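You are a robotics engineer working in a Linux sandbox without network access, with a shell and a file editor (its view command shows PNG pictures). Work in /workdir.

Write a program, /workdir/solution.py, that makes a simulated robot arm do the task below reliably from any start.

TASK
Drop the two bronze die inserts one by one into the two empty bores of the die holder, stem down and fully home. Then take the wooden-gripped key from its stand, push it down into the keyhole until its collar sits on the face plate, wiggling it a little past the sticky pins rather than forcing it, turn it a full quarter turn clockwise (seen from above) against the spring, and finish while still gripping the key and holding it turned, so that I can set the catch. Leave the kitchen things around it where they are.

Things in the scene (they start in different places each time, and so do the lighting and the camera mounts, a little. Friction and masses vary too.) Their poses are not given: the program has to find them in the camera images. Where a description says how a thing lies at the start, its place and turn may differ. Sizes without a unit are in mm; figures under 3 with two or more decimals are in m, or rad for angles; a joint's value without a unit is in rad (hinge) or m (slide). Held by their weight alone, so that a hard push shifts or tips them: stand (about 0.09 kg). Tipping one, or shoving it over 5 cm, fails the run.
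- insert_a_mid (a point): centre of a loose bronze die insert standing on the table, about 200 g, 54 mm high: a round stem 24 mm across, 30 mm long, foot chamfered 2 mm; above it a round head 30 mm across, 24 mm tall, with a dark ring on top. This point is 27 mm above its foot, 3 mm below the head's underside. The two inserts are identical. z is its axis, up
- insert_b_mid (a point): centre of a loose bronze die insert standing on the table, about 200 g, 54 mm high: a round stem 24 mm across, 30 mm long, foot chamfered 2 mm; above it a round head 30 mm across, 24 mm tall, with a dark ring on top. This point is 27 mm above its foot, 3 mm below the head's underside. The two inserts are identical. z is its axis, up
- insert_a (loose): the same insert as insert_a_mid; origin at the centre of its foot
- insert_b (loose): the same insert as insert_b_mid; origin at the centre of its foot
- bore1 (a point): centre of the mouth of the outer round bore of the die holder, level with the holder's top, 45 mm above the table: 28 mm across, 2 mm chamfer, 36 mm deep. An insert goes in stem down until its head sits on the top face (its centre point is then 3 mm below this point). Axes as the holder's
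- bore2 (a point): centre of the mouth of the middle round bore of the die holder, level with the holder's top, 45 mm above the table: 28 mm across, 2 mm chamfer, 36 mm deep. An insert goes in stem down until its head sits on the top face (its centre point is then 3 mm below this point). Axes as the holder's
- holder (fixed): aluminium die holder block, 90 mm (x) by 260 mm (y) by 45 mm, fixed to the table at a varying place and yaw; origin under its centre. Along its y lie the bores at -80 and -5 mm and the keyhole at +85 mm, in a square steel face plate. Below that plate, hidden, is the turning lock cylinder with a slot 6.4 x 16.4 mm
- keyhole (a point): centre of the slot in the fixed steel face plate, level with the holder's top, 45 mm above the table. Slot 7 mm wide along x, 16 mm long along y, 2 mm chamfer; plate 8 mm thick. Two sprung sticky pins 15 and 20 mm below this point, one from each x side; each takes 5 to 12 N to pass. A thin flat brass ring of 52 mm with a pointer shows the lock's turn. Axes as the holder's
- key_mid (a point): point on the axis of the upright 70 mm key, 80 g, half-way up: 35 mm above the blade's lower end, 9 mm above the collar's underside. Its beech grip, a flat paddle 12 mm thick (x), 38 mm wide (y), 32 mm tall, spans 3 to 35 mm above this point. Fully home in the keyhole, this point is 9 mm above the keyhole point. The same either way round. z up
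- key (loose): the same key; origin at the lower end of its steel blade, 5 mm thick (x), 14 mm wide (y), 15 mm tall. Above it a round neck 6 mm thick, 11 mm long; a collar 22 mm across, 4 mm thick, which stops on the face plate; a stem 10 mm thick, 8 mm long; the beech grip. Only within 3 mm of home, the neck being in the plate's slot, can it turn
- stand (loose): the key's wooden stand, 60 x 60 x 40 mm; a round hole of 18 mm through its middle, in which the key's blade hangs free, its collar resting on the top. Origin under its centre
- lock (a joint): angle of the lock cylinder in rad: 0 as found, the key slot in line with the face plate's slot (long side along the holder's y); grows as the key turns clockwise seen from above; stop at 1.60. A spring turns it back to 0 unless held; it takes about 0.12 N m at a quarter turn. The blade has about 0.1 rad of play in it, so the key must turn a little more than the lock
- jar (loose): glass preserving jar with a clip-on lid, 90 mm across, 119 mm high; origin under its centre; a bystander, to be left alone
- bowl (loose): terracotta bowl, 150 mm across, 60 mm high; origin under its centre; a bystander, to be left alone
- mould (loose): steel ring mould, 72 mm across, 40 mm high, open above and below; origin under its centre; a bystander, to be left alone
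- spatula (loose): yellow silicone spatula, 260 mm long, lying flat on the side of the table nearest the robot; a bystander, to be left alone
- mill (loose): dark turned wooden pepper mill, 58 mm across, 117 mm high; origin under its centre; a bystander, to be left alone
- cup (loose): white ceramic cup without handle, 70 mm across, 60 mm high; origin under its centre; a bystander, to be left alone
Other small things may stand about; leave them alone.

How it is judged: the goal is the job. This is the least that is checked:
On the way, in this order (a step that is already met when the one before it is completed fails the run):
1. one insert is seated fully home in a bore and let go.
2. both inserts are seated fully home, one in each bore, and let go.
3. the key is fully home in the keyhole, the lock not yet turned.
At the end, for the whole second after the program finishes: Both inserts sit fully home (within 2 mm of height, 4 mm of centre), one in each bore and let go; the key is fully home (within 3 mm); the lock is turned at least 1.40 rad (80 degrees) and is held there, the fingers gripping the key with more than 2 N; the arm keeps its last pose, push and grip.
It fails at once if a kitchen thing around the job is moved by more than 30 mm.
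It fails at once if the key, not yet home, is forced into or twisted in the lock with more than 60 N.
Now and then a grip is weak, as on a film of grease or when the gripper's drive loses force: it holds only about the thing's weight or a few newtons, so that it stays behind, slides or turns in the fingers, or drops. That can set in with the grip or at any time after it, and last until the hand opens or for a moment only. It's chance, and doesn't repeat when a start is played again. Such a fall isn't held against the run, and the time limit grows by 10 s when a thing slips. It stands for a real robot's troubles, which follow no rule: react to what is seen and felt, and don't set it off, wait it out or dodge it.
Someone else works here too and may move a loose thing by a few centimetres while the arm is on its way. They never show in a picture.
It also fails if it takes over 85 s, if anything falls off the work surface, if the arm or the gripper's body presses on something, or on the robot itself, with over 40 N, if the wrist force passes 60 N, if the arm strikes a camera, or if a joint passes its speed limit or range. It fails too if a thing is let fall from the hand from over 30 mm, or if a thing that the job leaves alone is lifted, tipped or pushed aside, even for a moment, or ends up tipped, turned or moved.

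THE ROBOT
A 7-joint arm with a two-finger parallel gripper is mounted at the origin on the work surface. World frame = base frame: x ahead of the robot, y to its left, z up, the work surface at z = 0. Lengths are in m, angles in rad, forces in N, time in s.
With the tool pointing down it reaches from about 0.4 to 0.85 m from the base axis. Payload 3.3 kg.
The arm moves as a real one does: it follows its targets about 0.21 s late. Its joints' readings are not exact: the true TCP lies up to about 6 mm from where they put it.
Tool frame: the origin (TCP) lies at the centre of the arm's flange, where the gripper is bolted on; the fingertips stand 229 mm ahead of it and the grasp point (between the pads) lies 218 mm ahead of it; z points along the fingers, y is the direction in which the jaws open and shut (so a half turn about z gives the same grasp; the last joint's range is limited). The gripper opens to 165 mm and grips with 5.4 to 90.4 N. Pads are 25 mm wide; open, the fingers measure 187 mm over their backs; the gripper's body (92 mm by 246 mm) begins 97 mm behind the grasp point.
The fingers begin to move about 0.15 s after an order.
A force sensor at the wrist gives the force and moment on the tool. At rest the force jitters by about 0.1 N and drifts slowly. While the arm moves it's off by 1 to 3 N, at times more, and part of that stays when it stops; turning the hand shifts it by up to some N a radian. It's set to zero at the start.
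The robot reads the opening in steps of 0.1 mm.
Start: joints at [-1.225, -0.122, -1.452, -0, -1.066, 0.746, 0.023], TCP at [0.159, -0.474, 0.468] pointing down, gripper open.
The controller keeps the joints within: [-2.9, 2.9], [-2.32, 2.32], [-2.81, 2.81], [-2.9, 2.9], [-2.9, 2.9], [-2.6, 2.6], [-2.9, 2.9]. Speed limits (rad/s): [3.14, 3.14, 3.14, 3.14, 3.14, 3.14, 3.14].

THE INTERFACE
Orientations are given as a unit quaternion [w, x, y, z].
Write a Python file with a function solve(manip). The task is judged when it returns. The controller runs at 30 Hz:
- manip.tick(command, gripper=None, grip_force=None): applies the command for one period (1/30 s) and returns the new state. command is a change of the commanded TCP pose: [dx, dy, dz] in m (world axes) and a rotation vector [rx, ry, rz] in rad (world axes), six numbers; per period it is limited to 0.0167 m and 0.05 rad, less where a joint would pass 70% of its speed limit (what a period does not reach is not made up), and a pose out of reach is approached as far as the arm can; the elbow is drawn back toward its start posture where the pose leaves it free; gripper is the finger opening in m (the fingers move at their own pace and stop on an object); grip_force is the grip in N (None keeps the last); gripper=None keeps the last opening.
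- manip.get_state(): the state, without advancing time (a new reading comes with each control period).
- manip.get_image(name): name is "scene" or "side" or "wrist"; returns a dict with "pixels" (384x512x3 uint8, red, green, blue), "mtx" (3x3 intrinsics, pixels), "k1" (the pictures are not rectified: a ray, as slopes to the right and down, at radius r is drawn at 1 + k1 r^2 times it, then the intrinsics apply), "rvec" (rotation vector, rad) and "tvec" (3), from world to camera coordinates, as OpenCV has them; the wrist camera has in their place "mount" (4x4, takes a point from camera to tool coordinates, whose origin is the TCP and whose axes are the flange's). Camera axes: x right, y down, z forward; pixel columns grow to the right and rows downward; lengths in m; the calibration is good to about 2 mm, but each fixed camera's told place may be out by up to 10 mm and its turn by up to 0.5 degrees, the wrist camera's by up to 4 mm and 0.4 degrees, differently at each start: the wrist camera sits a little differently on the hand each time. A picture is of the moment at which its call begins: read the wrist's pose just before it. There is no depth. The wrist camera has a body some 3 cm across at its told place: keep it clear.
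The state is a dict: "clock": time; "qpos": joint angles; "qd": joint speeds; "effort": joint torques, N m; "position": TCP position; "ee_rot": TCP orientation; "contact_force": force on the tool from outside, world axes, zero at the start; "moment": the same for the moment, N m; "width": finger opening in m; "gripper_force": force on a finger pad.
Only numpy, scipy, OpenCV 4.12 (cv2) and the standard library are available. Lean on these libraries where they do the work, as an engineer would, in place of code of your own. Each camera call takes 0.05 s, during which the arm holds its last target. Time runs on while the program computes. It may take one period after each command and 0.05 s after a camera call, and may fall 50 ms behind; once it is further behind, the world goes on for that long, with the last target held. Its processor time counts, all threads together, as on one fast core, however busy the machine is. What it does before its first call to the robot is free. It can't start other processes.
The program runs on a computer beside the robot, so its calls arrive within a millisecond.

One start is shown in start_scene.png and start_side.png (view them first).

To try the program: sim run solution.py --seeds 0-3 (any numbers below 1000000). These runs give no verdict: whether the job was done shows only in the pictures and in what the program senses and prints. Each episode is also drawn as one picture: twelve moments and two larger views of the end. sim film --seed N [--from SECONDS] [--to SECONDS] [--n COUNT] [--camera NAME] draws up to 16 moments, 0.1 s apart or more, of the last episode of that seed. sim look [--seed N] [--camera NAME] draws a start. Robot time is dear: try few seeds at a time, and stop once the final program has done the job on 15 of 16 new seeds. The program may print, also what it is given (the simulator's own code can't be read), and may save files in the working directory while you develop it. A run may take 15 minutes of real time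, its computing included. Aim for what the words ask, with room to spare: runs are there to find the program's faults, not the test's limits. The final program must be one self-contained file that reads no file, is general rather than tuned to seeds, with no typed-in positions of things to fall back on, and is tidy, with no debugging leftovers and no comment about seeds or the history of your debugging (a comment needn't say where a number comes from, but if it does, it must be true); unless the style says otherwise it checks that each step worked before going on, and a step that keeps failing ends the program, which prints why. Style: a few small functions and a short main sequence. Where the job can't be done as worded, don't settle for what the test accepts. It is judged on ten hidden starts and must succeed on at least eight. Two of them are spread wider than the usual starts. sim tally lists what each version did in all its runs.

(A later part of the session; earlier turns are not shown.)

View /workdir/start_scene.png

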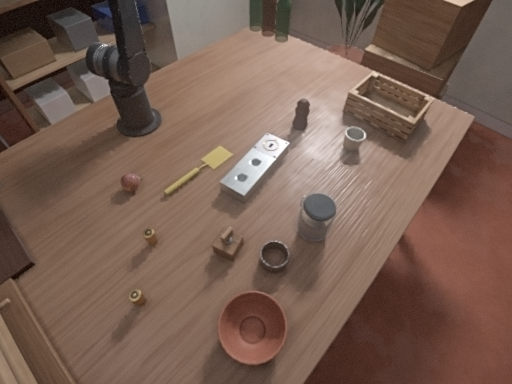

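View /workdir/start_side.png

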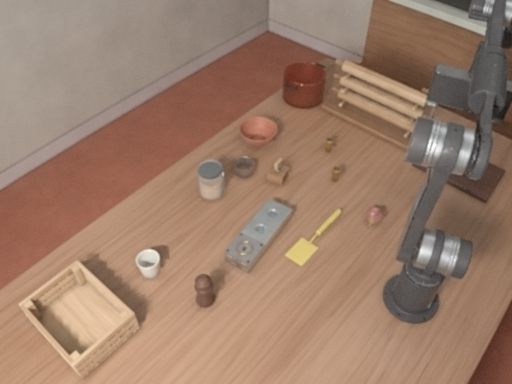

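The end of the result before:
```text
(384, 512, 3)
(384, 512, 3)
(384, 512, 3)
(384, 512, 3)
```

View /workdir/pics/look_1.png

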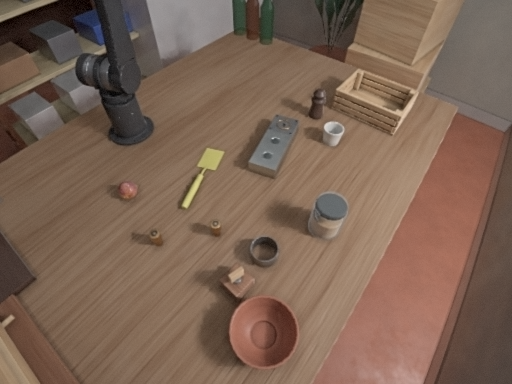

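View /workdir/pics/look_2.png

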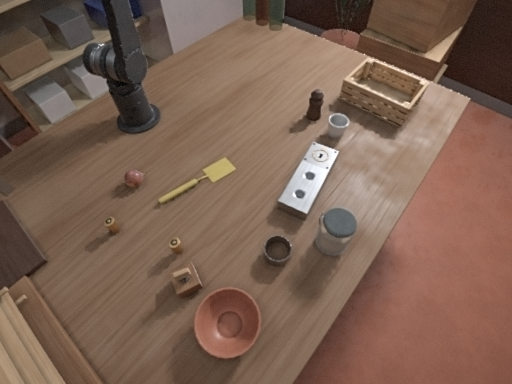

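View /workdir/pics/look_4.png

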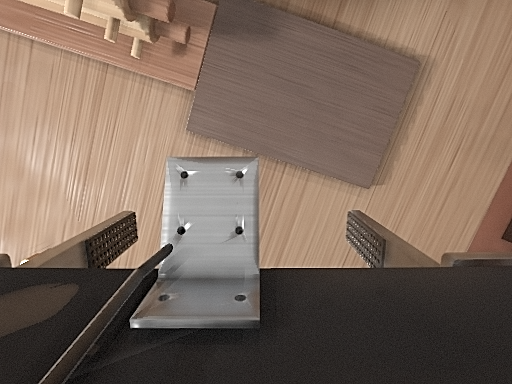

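```bash
cd /workdir; mkdir -p data; cat > probe.py <<'E'
import numpy as np, pickle, time
def solve(manip):
    np.set_printoptions(precision=4,suppress=True)
    s=manip.get_state(); print(s)
    for n in ("scene","side","wrist"):
        im=manip.get_image(n); print(n,{k:v for k,v in im.items() if k!="pixels"})
E
sim run probe.py --seeds 0; for s in $(seq 4 15); do sim look --seed $s; done; ls pics
```

```text
seed 0: ran (1.45 s)
  peaks (forces smoothed over 0.04 s; joint_speed as a share of its limit): {'wrist_N': 0.09, 'joint_speed': 0.0}
  printed:
    {'clock': 0.0, 'qpos': array([-1.2251, -0.1201, -1.4545,  0.    , -1.0671,  0.7438,  0.0232]), 'qd': array([-0.0007,  0.0003, -0.0014,  0.0002,  0.0008,  0.0012,  0.0001]), 'effort': array([  1.9729, -22.6019,  26.5841,  -1.6567,   2.4825,   0.0977,
             0.0098]), 'position': array([ 0.1585, -0.4744,  0.4651]), 'ee_rot': array([-0.0015,  0.5844,  0.8114,  0.0011]), 'contact_force': array([0., 0., 0.]), 'moment': array([-0.0015, -0.001 , -0.0023]), 'gripper_force': 0.0, 'width': 0.16524}
    scene {'mtx': array([[289.1206,   0.    , 254.0276],
           [  0.    , 289.1206, 187.3777],
           [  0.    ,   0.    ,   1.    ]]), 'k1': -0.061428905158393554, 'rvec': array([ 2.3991,  0.8587, -0.2714]), 'tvec': array([-0.4478, -0.2391,  1.096 ])}
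    side {'mtx': array([[469.9925,   0.    , 254.9685],
           [  0.    , 469.9925, 193.0484],
           [  0.    ,   0.    ,   1.    ]]), 'k1': -0.1223713901815839, 'rvec': array([ 0.9488, -2.5611,  0.9907]), 'tvec': array([0.4428, 0.3013, 1.3515])}
    wrist {'mtx': array([[274.3501,   0.    , 258.1779],
           [  0.    , 274.3501, 194.6687],
           [  0.    ,   0.    ,   1.    ]]), 'k1': -0.02604698405858618, 'mount': array([[ 0.0003,  0.9789,  0.2045, -0.0671],
           [-1.    ,  0.0004, -0.0006, -0.0116],
           [-0.0007, -0.2045,  0.9789,  0.0194],
           [ 0.    ,  0.    ,  0.    ,  1.    ]])}
1 run
picture: /workdir/pics/look_5.png
picture: /workdir/pics/look_6.png
picture: /workdir/pics/look_7.png
picture: /workdir/pics/look_8.png
picture: /workdir/pics/look_9.png
picture: /workdir/pics/look_10.png
picture: /workdir/pics/look_11.png
picture: /workdir/pics/look_12.png
picture: /workdir/pics/look_13.png
picture: /workdir/pics/look_14.png
picture: /workdir/pics/look_15.png
picture: /workdir/pics/look_16.png
look_1.png
look_10.png
look_11.png
look_12.png
look_13.png
look_14.png
look_15.png
look_16.png
look_2.png
look_3.png
look_4.png
look_5.png
look_6.png
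look_7.png
look_8.png
look_9.png
```

```bash
cd /workdir; python3 -c "
import cv2,numpy as np
I=[cv2.imread(f'pics/look_{i}.png') for i in range(5,17)]
cv2.imwrite('m.png',np.vstack([np.hstack(I[k*4:k*4+4]) for k in range(3)]))"
```

View /workdir/m.png

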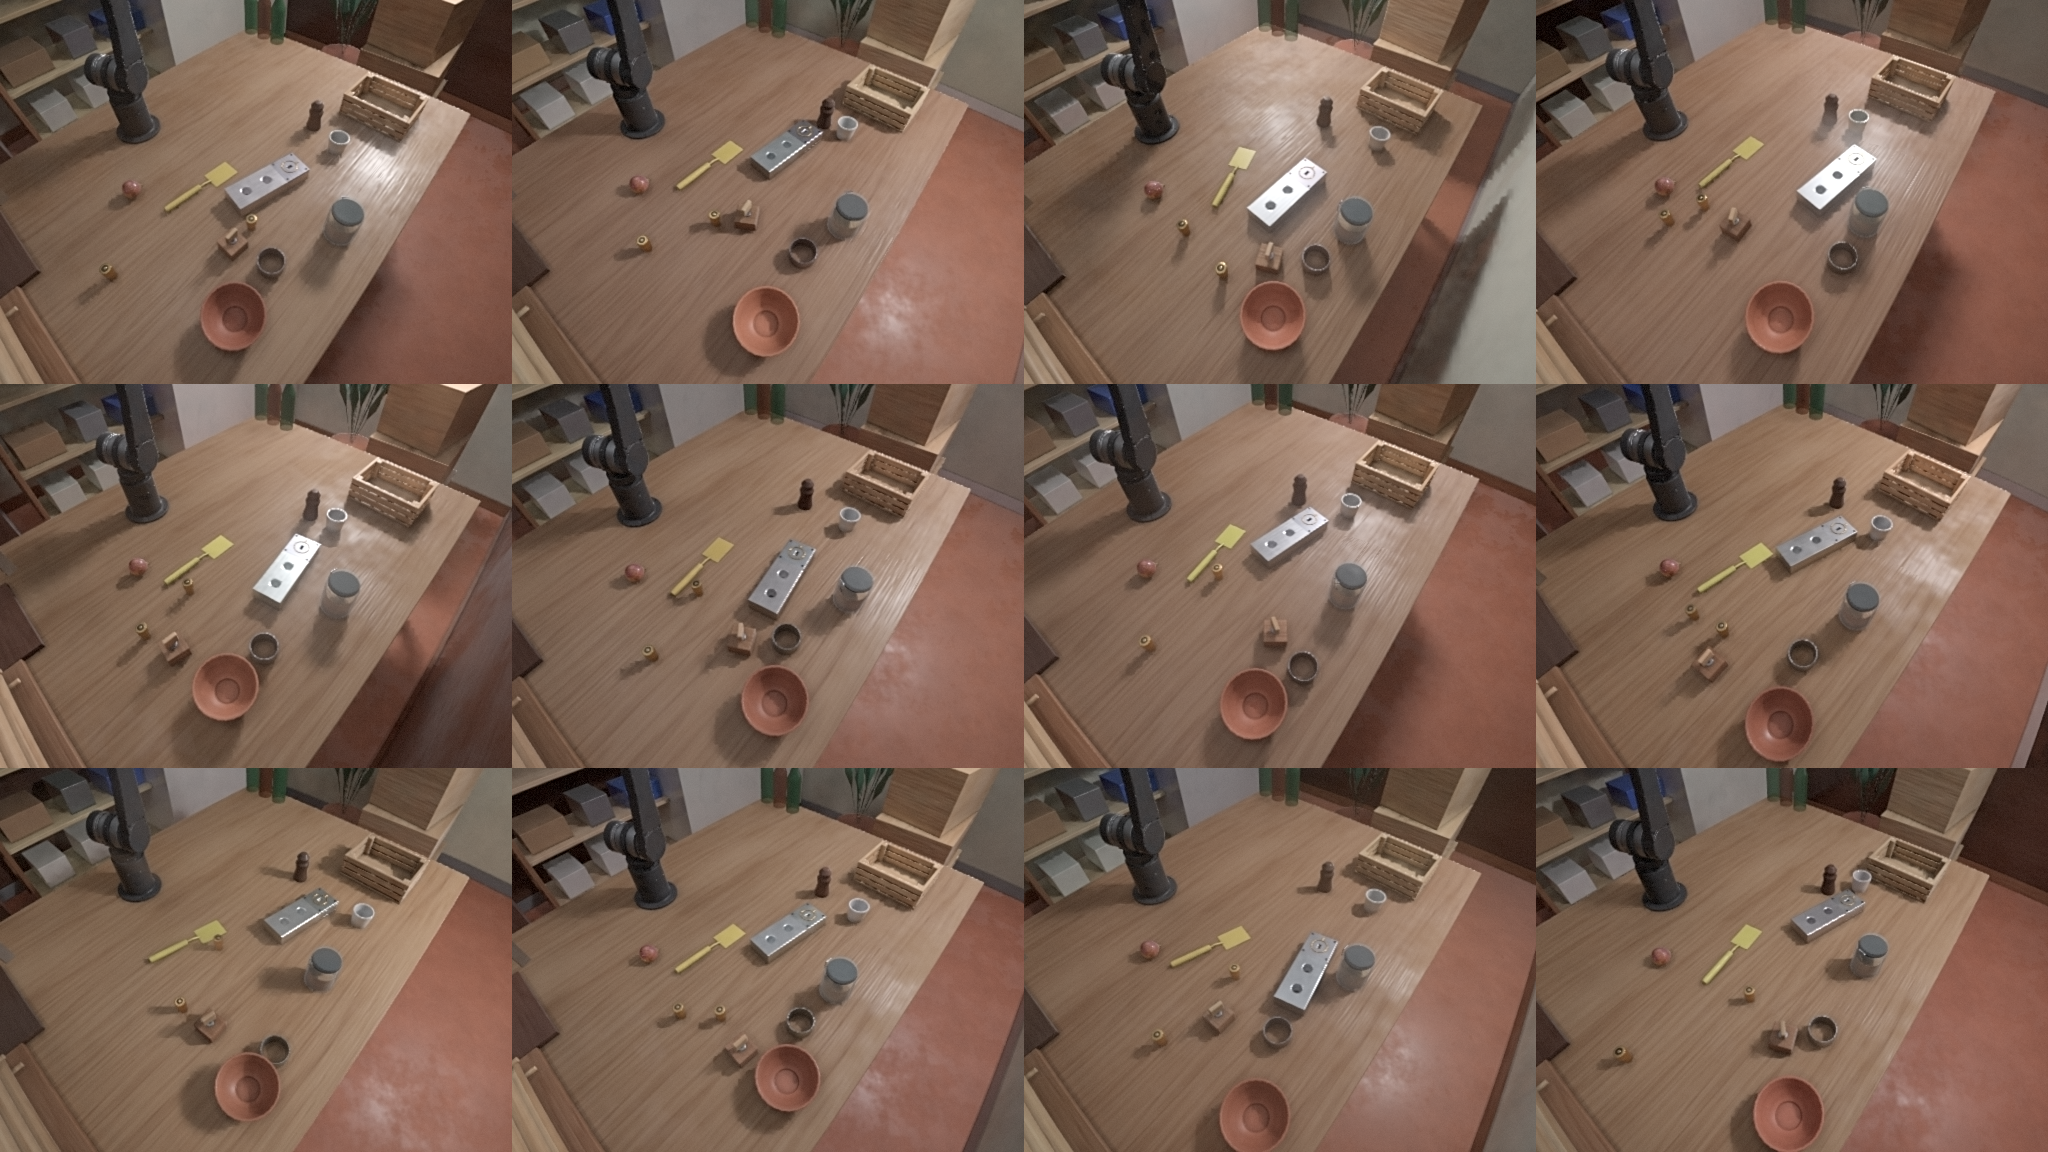

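```bash
cd /workdir; cat > probe.py <<'E'
import numpy as np, pickle, time, cv2
from scipy.spatial.transform import Rotation as Rot
def R_of(s): return Rot.from_quat(s["ee_rot"],scalar_first=True)
def down(yaw): return Rot.from_euler("z",yaw)*Rot.from_euler("x",np.pi)
def solve(manip):
    np.set_printoptions(precision=4,suppress=True,linewidth=200)
    s=manip.get_state(); P=s["position"].copy(); R=R_of(s); shots=[]; log=[]
    def go(p,yaw,T,grip=None,hold=20):
        nonlocal P,R
        n=int(T*30); dp=np.array(p)-P; dr=(down(yaw)*R.inv()).as_rotvec()
        u=np.linspace(0,1,n+1); w=np.diff(u**3*(10-15*u+6*u*u))
        for k in list(w)+[0]*hold:
            P=P+dp*k; s=manip.tick(np.r_[dp*k,dr*k],gripper=grip); log.append((P.copy(),s))
        R=down(yaw)
        print(s["clock"],s["position"]-P,(R_of(s)*R.inv()).as_rotvec(),s["qpos"],s["contact_force"],s["width"])
    def shot(names=("wrist",)):
        for n in names: shots.append((n,manip.get_state(),manip.get_image(n)))
    shot(("scene","side"))
    go((0.48,-0.25,0.52),np.pi,2.0,0.05); shot()
    go((0.50,0.05,0.52),np.pi,1.3); shot()
    go((0.52,0.05,0.36),np.pi,1.0); shot(("wrist","scene","side"))
    go((0.52,0.05,0.36),1.5*np.pi,2.2); shot()
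    go((0.52,-0.25,0.36),np.pi,2.2); shot()
    go((0.40,-0.28,0.36),np.pi,1.0,0.0); shot()
    pickle.dump((shots,log),open("data/probe_%d.pkl"%int(time.time()*1000%1e9),"wb"))
E
sim run probe.py --seeds 0; ls data; python3 -c "
import pickle,glob,cv2,numpy as np
sh,log=pickle.load(open(sorted(glob.glob('data/probe*'))[-1],'rb'))
I=[x[2]['pixels'][...,::-1] for x in sh if x[0]=='wrist']
m=np.vstack([np.hstack(I[k*3:k*3+3]) for k in range(2)])
cv2.imwrite('m.png',cv2.resize(m,None,fx=1.3,fy=1.3,interpolation=cv2.INTER_CUBIC))"
```

View /workdir/m.png

```text
seed 0: ran (15.5 s)
  peaks (forces smoothed over 0.04 s; joint_speed as a share of its limit): {'wrist_N': 2.25, 'joint_speed': 0.41}
  printed:
    2.7667 [-0.      0.      0.0026] [ 0.     -0.0036  0.    ] [-0.4595 -0.0091 -1.2479  0.0017 -1.0386  0.861  -0.459 ] [-2.7209 -0.9714 -0.3545] 0.050004
    4.7833 [ 0.0001 -0.0001  0.0025] [-0.     -0.0036 -0.0001] [ 0.1227 -0.1028 -1.3308 -0.0005 -1.0778  0.8323  0.1227] [-3.0533 -1.3085 -0.3421] 0.050004
    6.5 [0.     0.0001 0.0029] [-0.0001 -0.0034  0.0003] [ 0.1186 -0.0604 -1.5977 -0.0005 -0.9902  0.6108  0.1183] [-2.8444 -1.0267 -0.0534] 0.050004
    9.5167 [0.0002 0.0002 0.0024] [ 0.0038 -0.001   0.0004] [ 0.1166 -0.0586 -1.5966  0.0037 -0.9906  0.6115 -1.4544] [-1.8937 -5.0256 -0.2572] 0.050004
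    12.4333 [0.0001 0.0004 0.0026] [ 0.0002 -0.0036  0.0006] [-0.428   0.0751 -1.4692  0.0017 -0.941   0.6531 -0.4286] [-3.0513 -0.9453 -0.101 ] 0.050004
    14.15 [0.0003 0.0003 0.0025] [ 0.0001 -0.0036  0.0006] [-0.5872 -0.1458 -1.6727  0.0021 -1.0242  0.5875 -0.5878] [-2.9993 -0.8203  0.0187] 0.000432
seed 0 drawn, picture: /workdir/pics/film_2_0.png
1 run
probe_218071014.pkl
```

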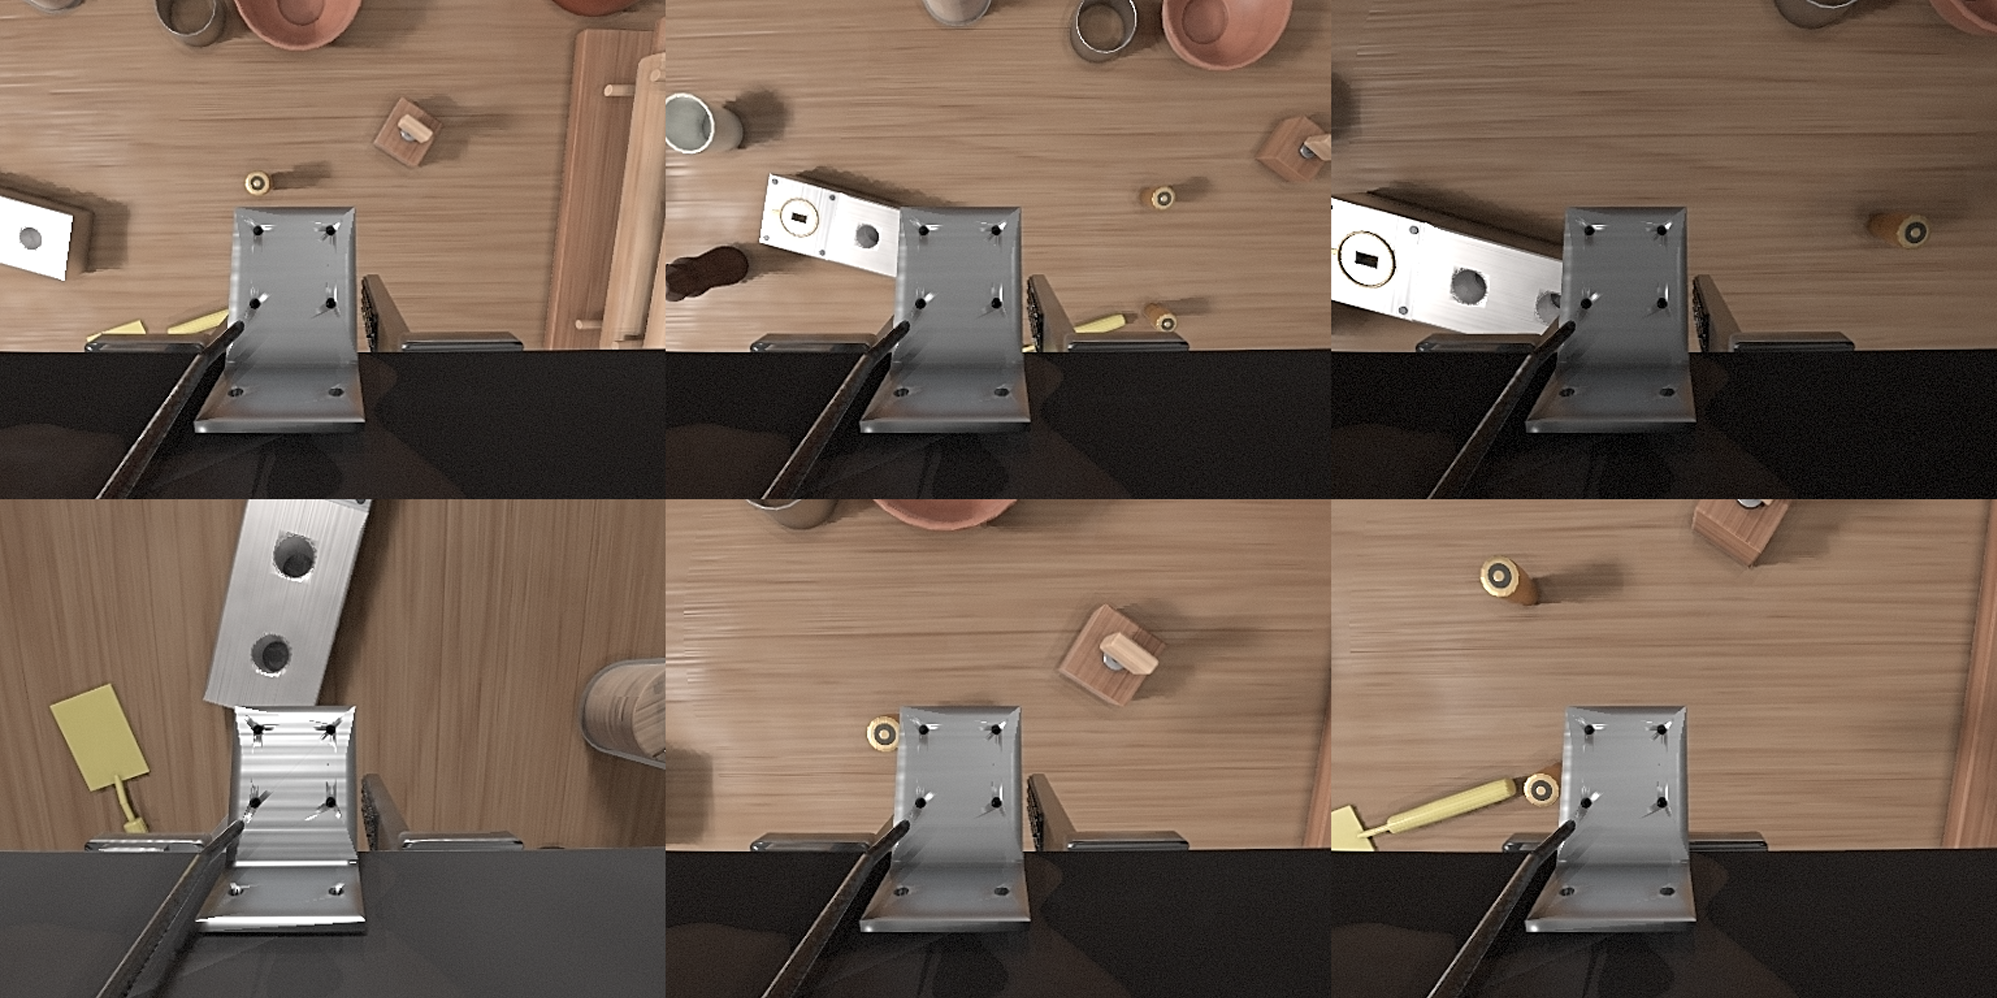

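```bash
cd /workdir; python3 -c "
import pickle,glob,cv2,numpy as np
np.set_printoptions(precision=4,suppress=True,linewidth=200)
sh,log=pickle.load(open(sorted(glob.glob('data/probe*'))[-1],'rb'))
for P,s in log[:10]+log[10:200:4]: print('%.2f'%s['clock'],P,s['position']-P,s['contact_force'].round(2),s['moment'].round(3),s['width'])
I=[x[2]['pixels'][...,::-1] for x in sh if x[0]=='wrist']
def c(i,x,y,r=60): return cv2.resize(cv2.getRectSubPix(np.ascontiguousarray(I[i]),(2*r,2*r),(x,y)),(600,600),interpolation=cv2.INTER_CUBIC)
cv2.imwrite('m.png',np.vstack([np.hstack([c(4,345,120),c(5,130,65),c(0,315,100)]),np.hstack([c(2,60,200),c(3,220,80),c(1,120,170)])]))"
```

View /workdir/m.png

```text
0.13 [ 0.1585 -0.4744  0.4651] [ 0.0001  0.     -0.    ] [-0.13 -0.2   0.15] [-0.007 -0.005 -0.002] 0.16524
0.17 [ 0.1586 -0.4743  0.4651] [-0. -0. -0.] [0.12 0.07 0.07] [ 0.002  0.003 -0.007] 0.16524
0.20 [ 0.1589 -0.4741  0.4652] [-0.0003 -0.0002 -0.0001] [-0.32  0.   -0.28] [ 0.007 -0.001 -0.005] 0.16524
0.23 [ 0.1594 -0.4738  0.4652] [-0.0007 -0.0005 -0.0001] [-0.18 -0.07 -0.11] [-0.004  0.001 -0.002] 0.16524
0.27 [ 0.1601 -0.4732  0.4654] [-0.0014 -0.0011 -0.0003] [-0.08 -0.16 -0.13] [0.004 0.013 0.003] 0.164268
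0.30 [ 0.1613 -0.4725  0.4656] [-0.0025 -0.0018 -0.0005] [-0.24 -0.11  0.03] [-0.008  0.009 -0.002] 0.159516
0.33 [ 0.1628 -0.4714  0.4658] [-0.0039 -0.0028 -0.0007] [-0.24  0.05 -0.08] [-0.011  0.02   0.004] 0.152712
0.37 [ 0.1647 -0.4701  0.4662] [-0.0057 -0.0041 -0.001 ] [-0.2  -0.23 -0.33] [-0.022  0.003  0.004] 0.14482799999999998
0.40 [ 0.1671 -0.4684  0.4666] [-0.0077 -0.0055 -0.0013] [-1.49 -0.5  -0.06] [-0.05   0.132  0.003] 0.136512
0.43 [ 0.1699 -0.4664  0.467 ] [-0.0097 -0.007  -0.0014] [-0.59 -0.4  -0.1 ] [-0.012  0.042  0.006] 0.12797999999999998
0.47 [ 0.1733 -0.4641  0.4676] [-0.0119 -0.0087 -0.0014] [-0.83 -0.2  -0.36] [-0.013  0.066 -0.003] 0.11923199999999999
0.60 [ 0.1918 -0.4512  0.4708] [-0.0223 -0.0162 -0.0015] [-1.4  -0.68  0.06] [-0.035  0.071 -0.002] 0.084024
0.73 [ 0.2182 -0.4327  0.4753] [-0.0337 -0.0242 -0.0028] [-1.93 -0.82 -0.34] [-0.017  0.07  -0.006] 0.054216
0.87 [ 0.2514 -0.4095  0.481 ] [-0.0445 -0.0321 -0.0046] [-1.63 -0.91 -0.92] [-0.03   0.094 -0.004] 0.05022
1.00 [ 0.2893 -0.3831  0.4874] [-0.053  -0.0384 -0.0069] [-1.17 -0.17 -0.62] [-0.032  0.09  -0.004] 0.050004
1.13 [ 0.3293 -0.3552  0.4943] [-0.0584 -0.0423 -0.0093] [-0.97  0.59 -0.72] [-0.004  0.081 -0.009] 0.050004
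1.27 [ 0.3686 -0.3278  0.501 ] [-0.0601 -0.0431 -0.0083] [-2.12  0.04 -0.14] [-0.012  0.064 -0.006] 0.050004
1.40 [ 0.4044 -0.3028  0.5071] [-0.0577 -0.0405 -0.0076] [-2.    1.41 -0.64] [ 0.009  0.087 -0.012] 0.050004
1.53 [ 0.4344 -0.2818  0.5122] [-0.0501 -0.0346 -0.0064] [-2.21  0.71 -0.55] [ 0.026  0.011 -0.018] 0.050004
1.67 [ 0.457  -0.266   0.5161] [-0.0407 -0.0274 -0.0047] [-1.22 -0.97  0.19] [ 0.024  0.043 -0.016] 0.050004
1.80 [ 0.4714 -0.256   0.5185] [-0.0294 -0.0188 -0.0027] [-2.57  0.02 -0.27] [ 0.008  0.037 -0.016] 0.050004
1.93 [ 0.4784 -0.2511  0.5197] [-0.0178 -0.0101 -0.0007] [-1.33 -0.26  0.36] [ 0.032  0.043 -0.013] 0.050004
2.07 [ 0.48 -0.25  0.52] [-0.0082 -0.0041  0.0011] [-2.12 -1.23 -0.36] [ 0.003  0.053 -0.019] 0.050004
2.20 [ 0.48 -0.25  0.52] [-0.003  -0.0012  0.002 ] [-3.09 -1.06 -0.02] [-0.02   0.086 -0.022] 0.050004
2.33 [ 0.48 -0.25  0.52] [-0.0011 -0.0005  0.0023] [-2.69 -0.67 -0.16] [-0.03   0.105 -0.026] 0.050004
2.47 [ 0.48 -0.25  0.52] [-0.0005 -0.0003  0.0025] [-2.84 -1.06 -0.2 ] [-0.037  0.112 -0.026] 0.050004
2.60 [ 0.48 -0.25  0.52] [-0.0002 -0.0001  0.0025] [-2.94 -1.23 -0.12] [-0.037  0.115 -0.02 ] 0.050004
2.73 [ 0.48 -0.25  0.52] [-0.0001 -0.      0.0026] [-2.94 -1.17 -0.39] [-0.035  0.113 -0.02 ] 0.050004
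2.92 [ 0.4801 -0.2488  0.52  ] [-0.     -0.0011  0.0026] [-2.82 -1.19 -0.29] [-0.042  0.117 -0.025] 0.050004
3.05 [ 0.4809 -0.237   0.52  ] [-0.0007 -0.0125  0.0026] [-2.67 -1.43 -0.17] [-0.04   0.107 -0.026] 0.050004
3.18 [ 0.4828 -0.208   0.52  ] [-0.0014 -0.034   0.0031] [-2.52 -2.39 -0.43] [-0.116  0.075 -0.026] 0.050004
3.32 [ 0.4858 -0.1626  0.52  ] [-0.0027 -0.0568  0.0029] [-2.34 -4.06 -0.26] [-0.168  0.137 -0.019] 0.050004
3.45 [ 0.4895 -0.1072  0.52  ] [-0.0031 -0.0753  0.0031] [-3.35 -2.46  0.83] [-0.149  0.128 -0.03 ] 0.050004
3.58 [ 0.4933 -0.0506  0.52  ] [-0.0027 -0.0834  0.0033] [-2.84 -2.07 -0.14] [-0.084  0.112 -0.028] 0.050004
3.72 [ 0.4965 -0.002   0.52  ] [-0.0019 -0.0785  0.0034] [-3.37 -1.71 -0.16] [-0.039  0.111 -0.03 ] 0.050004
3.85 [0.4988 0.0314 0.52  ] [-0.0009 -0.0601  0.0034] [-1.85 -1.41  0.2 ] [-0.04   0.11  -0.022] 0.050004
3.98 [0.4998 0.0472 0.52  ] [-0.0011 -0.0365  0.0033] [-3.63  0.37  0.95] [ 0.098  0.122 -0.022] 0.050004
4.12 [0.5  0.05 0.52] [-0.0014 -0.0146  0.0022] [-2.6  -0.54 -0.19] [ 0.092  0.122 -0.018] 0.050004
4.25 [0.5  0.05 0.52] [-0.0009 -0.0041  0.0024] [-2.66 -0.94  0.23] [ 0.024  0.104 -0.015] 0.050004
4.38 [0.5  0.05 0.52] [-0.0004 -0.0012  0.0025] [-3.2  -1.14 -0.37] [-0.019  0.114 -0.026] 0.050004
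4.52 [0.5  0.05 0.52] [-0.0001 -0.0005  0.0025] [-2.99 -1.28 -0.34] [-0.039  0.106 -0.023] 0.050004
4.65 [0.5  0.05 0.52] [ 0.     -0.0003  0.0025] [-2.81 -1.15 -0.18] [-0.03   0.117 -0.02 ] 0.050004
4.78 [0.5  0.05 0.52] [ 0.0001 -0.0001  0.0025] [-3.05 -1.31 -0.34] [-0.035  0.126 -0.025] 0.050004
4.97 [0.5004 0.05   0.5169] [-0.0003  0.      0.0056] [-2.89 -1.26 -0.05] [-0.035  0.12  -0.026] 0.050004
5.10 [0.5024 0.05   0.5005] [-0.0022  0.0001  0.0211] [-3.44 -1.23  0.93] [-0.027  0.112 -0.028] 0.050004
5.23 [0.5063 0.05   0.4692] [-0.0042  0.0003  0.0404] [-2.61 -1.92  1.14] [-0.03   0.112 -0.024] 0.050004
5.37 [0.5112 0.05   0.43  ] [-0.006   0.0007  0.0556] [-3.25 -1.28  1.2 ] [-0.028  0.132 -0.024] 0.050004
5.50 [0.5158 0.05   0.3936] [-0.0062  0.0012  0.059 ] [-3.83 -1.87  0.25] [-0.028  0.114 -0.026] 0.050004
5.63 [0.5188 0.05   0.3693] [-0.0047  0.0014  0.0481] [-3.81 -0.69 -0.59] [-0.031  0.107 -0.022] 0.050004
5.77 [0.5199 0.05   0.3604] [-0.0023  0.0014  0.0285] [-2.24 -1.76 -1.16] [-0.026  0.114 -0.03 ] 0.050004
5.90 [0.52 0.05 0.36] [-0.0007  0.001   0.0126] [-2.93 -2.08 -0.52] [-0.041  0.115 -0.022] 0.050004
6.03 [0.52 0.05 0.36] [-0.0001  0.0006  0.0063] [-2.71 -1.09 -0.41] [-0.031  0.112 -0.023] 0.050004
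6.17 [0.52 0.05 0.36] [0.0002 0.0003 0.0042] [-3.14 -1.14  0.  ] [-0.035  0.107 -0.025] 0.050004
6.30 [0.52 0.05 0.36] [0.0002 0.0002 0.0034] [-2.99 -1.33 -0.15] [-0.035  0.111 -0.021] 0.050004
6.43 [0.52 0.05 0.36] [0.0001 0.0001 0.003 ] [-2.95 -1.24 -0.06] [-0.034  0.113 -0.022] 0.050004
6.72 [0.52 0.05 0.36] [-0.      0.0001  0.0026] [-3.02 -1.29 -0.02] [-0.032  0.12  -0.026] 0.050004
6.85 [0.52 0.05 0.36] [0.0001 0.0001 0.0026] [-2.65 -1.17  0.09] [-0.025  0.119 -0.029] 0.050004
6.98 [0.52 0.05 0.36] [0.0001 0.0001 0.0026] [-3.02 -1.07  0.1 ] [-0.033  0.123 -0.024] 0.050004
```

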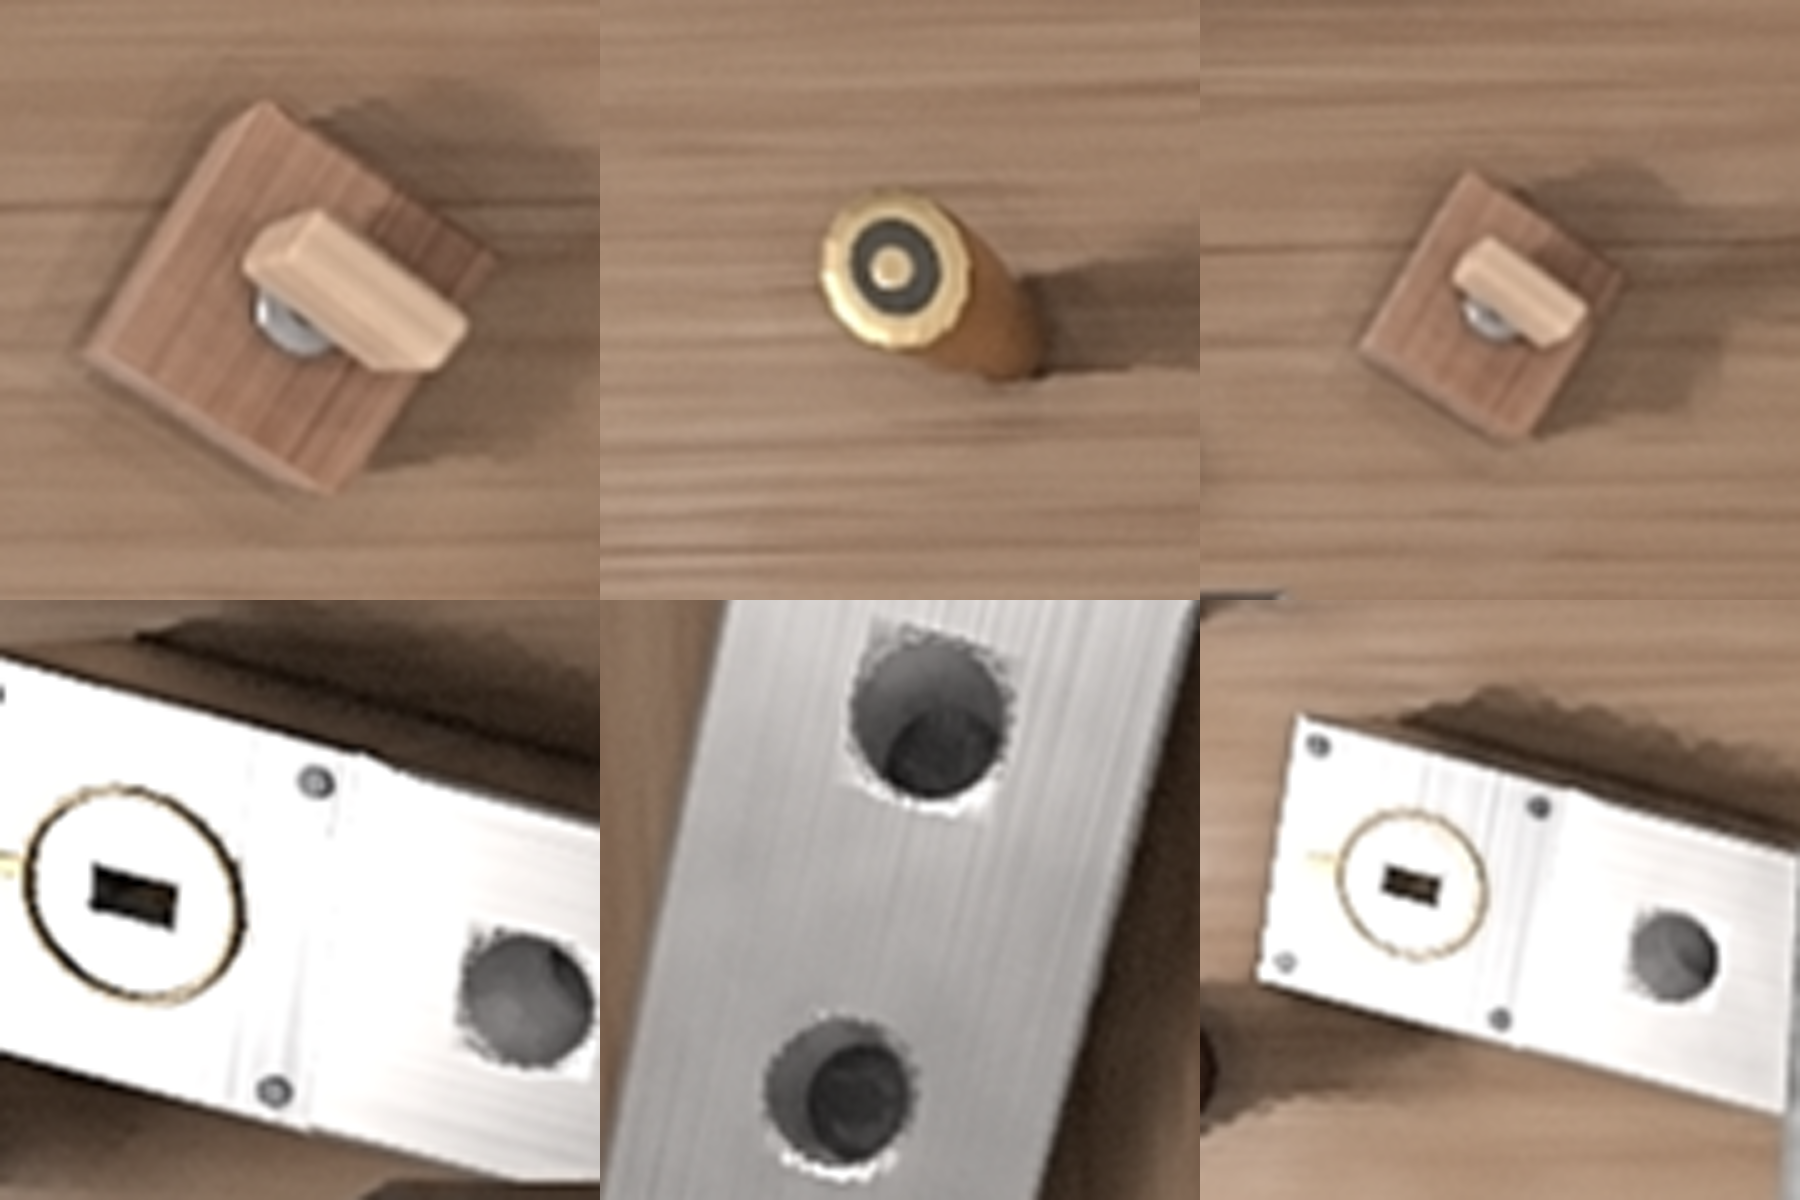

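```bash
cd /workdir; rm data/*; cat > probe.py <<'E'
import numpy as np, pickle, time, cv2
from scipy.spatial.transform import Rotation as Rot
def R_of(s): return Rot.from_quat(s["ee_rot"],scalar_first=True)
def down(yaw): return Rot.from_euler("z",yaw)*Rot.from_euler("x",np.pi)
def solve(manip):
    np.set_printoptions(precision=4,suppress=True,linewidth=200)
    s=manip.get_state(); P=s["position"].copy(); R=R_of(s); shots=[]; log=[]
    def go(p,yaw,T,grip=None,hold=6):
        nonlocal P,R
        n=int(T*30); dp=np.array(p)-P; dr=(down(yaw)*R.inv()).as_rotvec()
        u=np.linspace(0,1,n+1); w=np.diff(u**2*(3-2*u))
        for k in list(w)+[0]*hold:
            P=P+dp*k; s=manip.tick(np.r_[dp*k,dr*k],gripper=grip); log.append((P.copy(),s))
        R=down(yaw)
    def shot(names=("wrist",)):
        for n in names: shots.append((n,manip.get_state(),manip.get_image(n)))
    shot(("scene","side"))
    go((0.46,-0.40,0.54),np.pi,1.4,0.03); shot()
    go((0.48,-0.15,0.54),np.pi,0.8); shot()
    go((0.48,0.10,0.54),np.pi,0.8); shot()
    n="data/sv_%d.pkl"%int(time.time()*1000%1e9); print(n, manip.get_state()["position"]-P)
    pickle.dump(shots,open(n,"wb"))
E
sim run probe.py --seeds 1-10 | grep -v drawn; python3 -c "
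import pickle,glob,cv2,numpy as np
I=[]
for f in sorted(glob.glob('data/sv*')):
  I+=[x[2]['pixels'][:280,:,::-1] for x in pickle.load(open(f,'rb')) if x[0]=='wrist'][:2]
cv2.imwrite('m.png',np.vstack([np.hstack(I[k*4:k*4+4]) for k in range(5)]))"
```

View /workdir/m.png

```text
seed 1: ran (5.15 s)
  peaks (forces smoothed over 0.04 s; joint_speed as a share of its limit): {'wrist_N': 3.11, 'joint_speed': 0.28}
  printed:
    data/sv_218248287.pkl [-0.0005 -0.0062  0.0018]
seed 2: ran (5.15 s)
  peaks (forces smoothed over 0.04 s; joint_speed as a share of its limit): {'wrist_N': 3.11, 'joint_speed': 0.28}
  printed:
    data/sv_218251848.pkl [-0.0005 -0.0062  0.0018]
seed 3: ran (5.15 s)
  peaks (forces smoothed over 0.04 s; joint_speed as a share of its limit): {'wrist_N': 3.11, 'joint_speed': 0.28}; upsets: ['insert_a was moved 25 mm at 1.0 s']
  printed:
    data/sv_218247792.pkl [-0.0005 -0.0062  0.0018]
seed 4: ran (5.15 s)
  peaks (forces smoothed over 0.04 s; joint_speed as a share of its limit): {'wrist_N': 3.11, 'joint_speed': 0.28}
  printed:
    data/sv_218248887.pkl [-0.0005 -0.0062  0.0018]
seed 5: ran (5.15 s)
  peaks (forces smoothed over 0.04 s; joint_speed as a share of its limit): {'wrist_N': 3.11, 'joint_speed': 0.28}
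  printed:
    data/sv_218274574.pkl [-0.0005 -0.0062  0.0018]
seed 6: ran (5.15 s)
  peaks (forces smoothed over 0.04 s; joint_speed as a share of its limit): {'wrist_N': 3.11, 'joint_speed': 0.28}
  printed:
    data/sv_218278565.pkl [-0.0005 -0.0062  0.0018]
seed 7: ran (5.15 s)
  peaks (forces smoothed over 0.04 s; joint_speed as a share of its limit): {'wrist_N': 3.11, 'joint_speed': 0.28}
  printed:
    data/sv_218278030.pkl [-0.0005 -0.0062  0.0018]
seed 8: ran (5.15 s)
  peaks (forces smoothed over 0.04 s; joint_speed as a share of its limit): {'wrist_N': 3.11, 'joint_speed': 0.28}
  printed:
    data/sv_218289499.pkl [-0.0005 -0.0062  0.0018]
seed 9: ran (5.15 s)
  peaks (forces smoothed over 0.04 s; joint_speed as a share of its limit): {'wrist_N': 3.11, 'joint_speed': 0.28}
  printed:
    data/sv_218307884.pkl [-0.0005 -0.0062  0.0018]
seed 10: ran (5.15 s)
  peaks (forces smoothed over 0.04 s; joint_speed as a share of its limit): {'wrist_N': 3.11, 'joint_speed': 0.28}
  printed:
    data/sv_218308330.pkl [-0.0005 -0.0062  0.0018]
10 run
```

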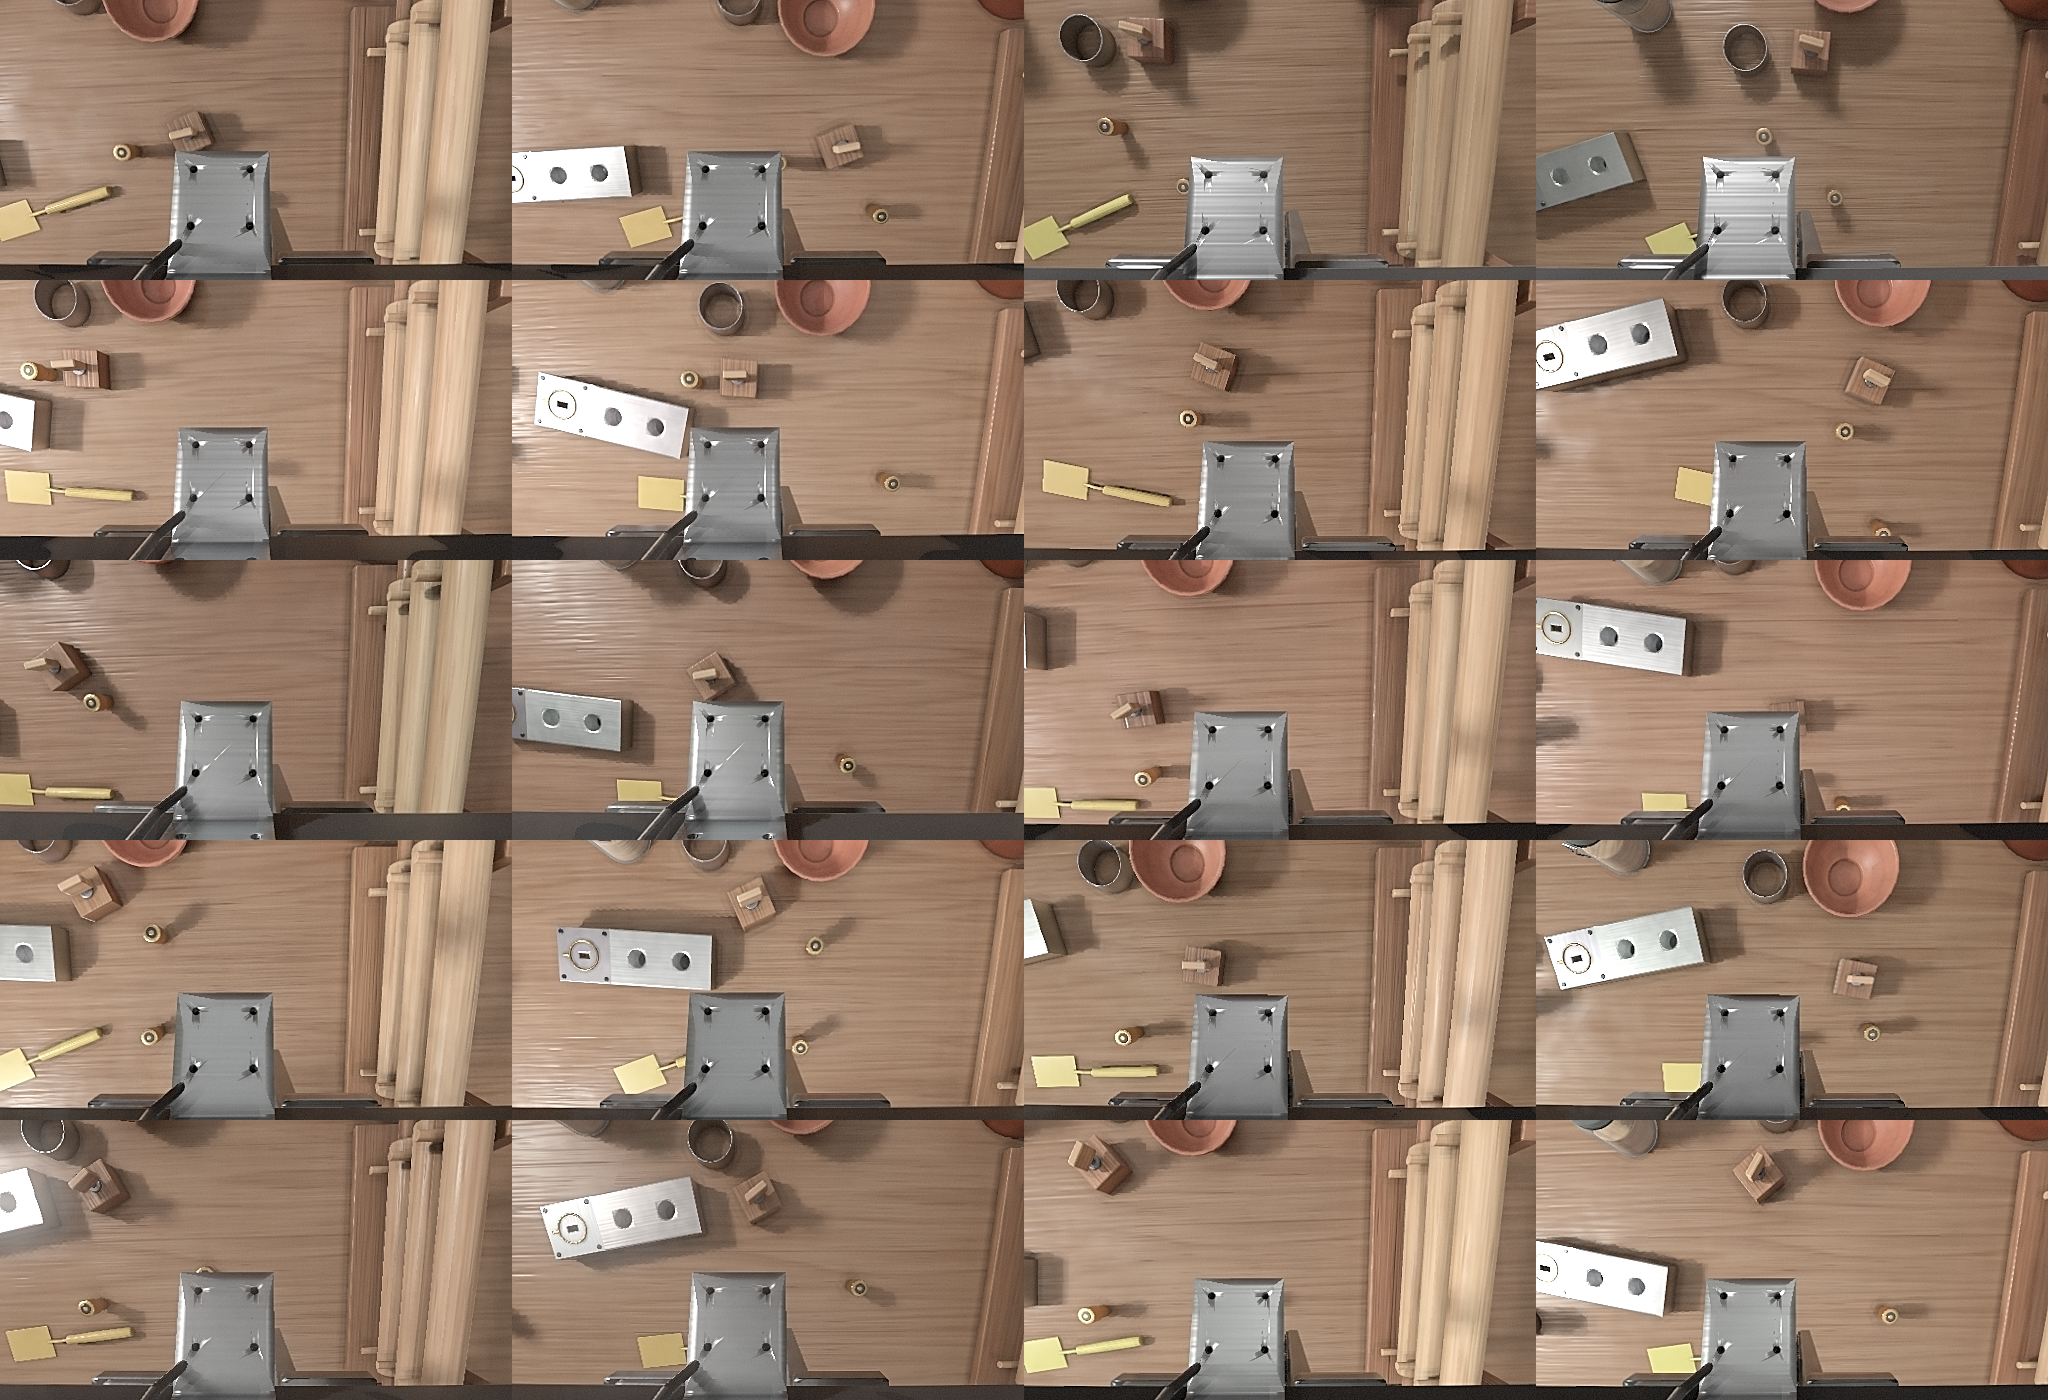

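```bash
cd /workdir; cat > ex.py <<'E'
import pickle,glob,cv2,numpy as np
I=[]
for f in sorted(glob.glob('data/sv*')):
  x=[x[2]['pixels'][:220,100:420] for x in pickle.load(open(f,'rb')) if x[0]=='wrist'][1]
  L=np.log(cv2.GaussianBlur(x.astype(np.float32),(0,0),1)+8)
  rg=L[...,0]-L[...,1]; gb=L[...,1]-L[...,2]
  g=lambda a:cv2.cvtColor(np.clip(a*255,0,255).astype(np.uint8),cv2.COLOR_GRAY2BGR)
  I.append(np.hstack([x[...,::-1],g(rg/0.5),g(gb/0.6)]))
cv2.imwrite('m.png',np.vstack([np.hstack(I[k*2:k*2+2]) for k in range(5)]))
E
python3 ex.py
```

View /workdir/m.png

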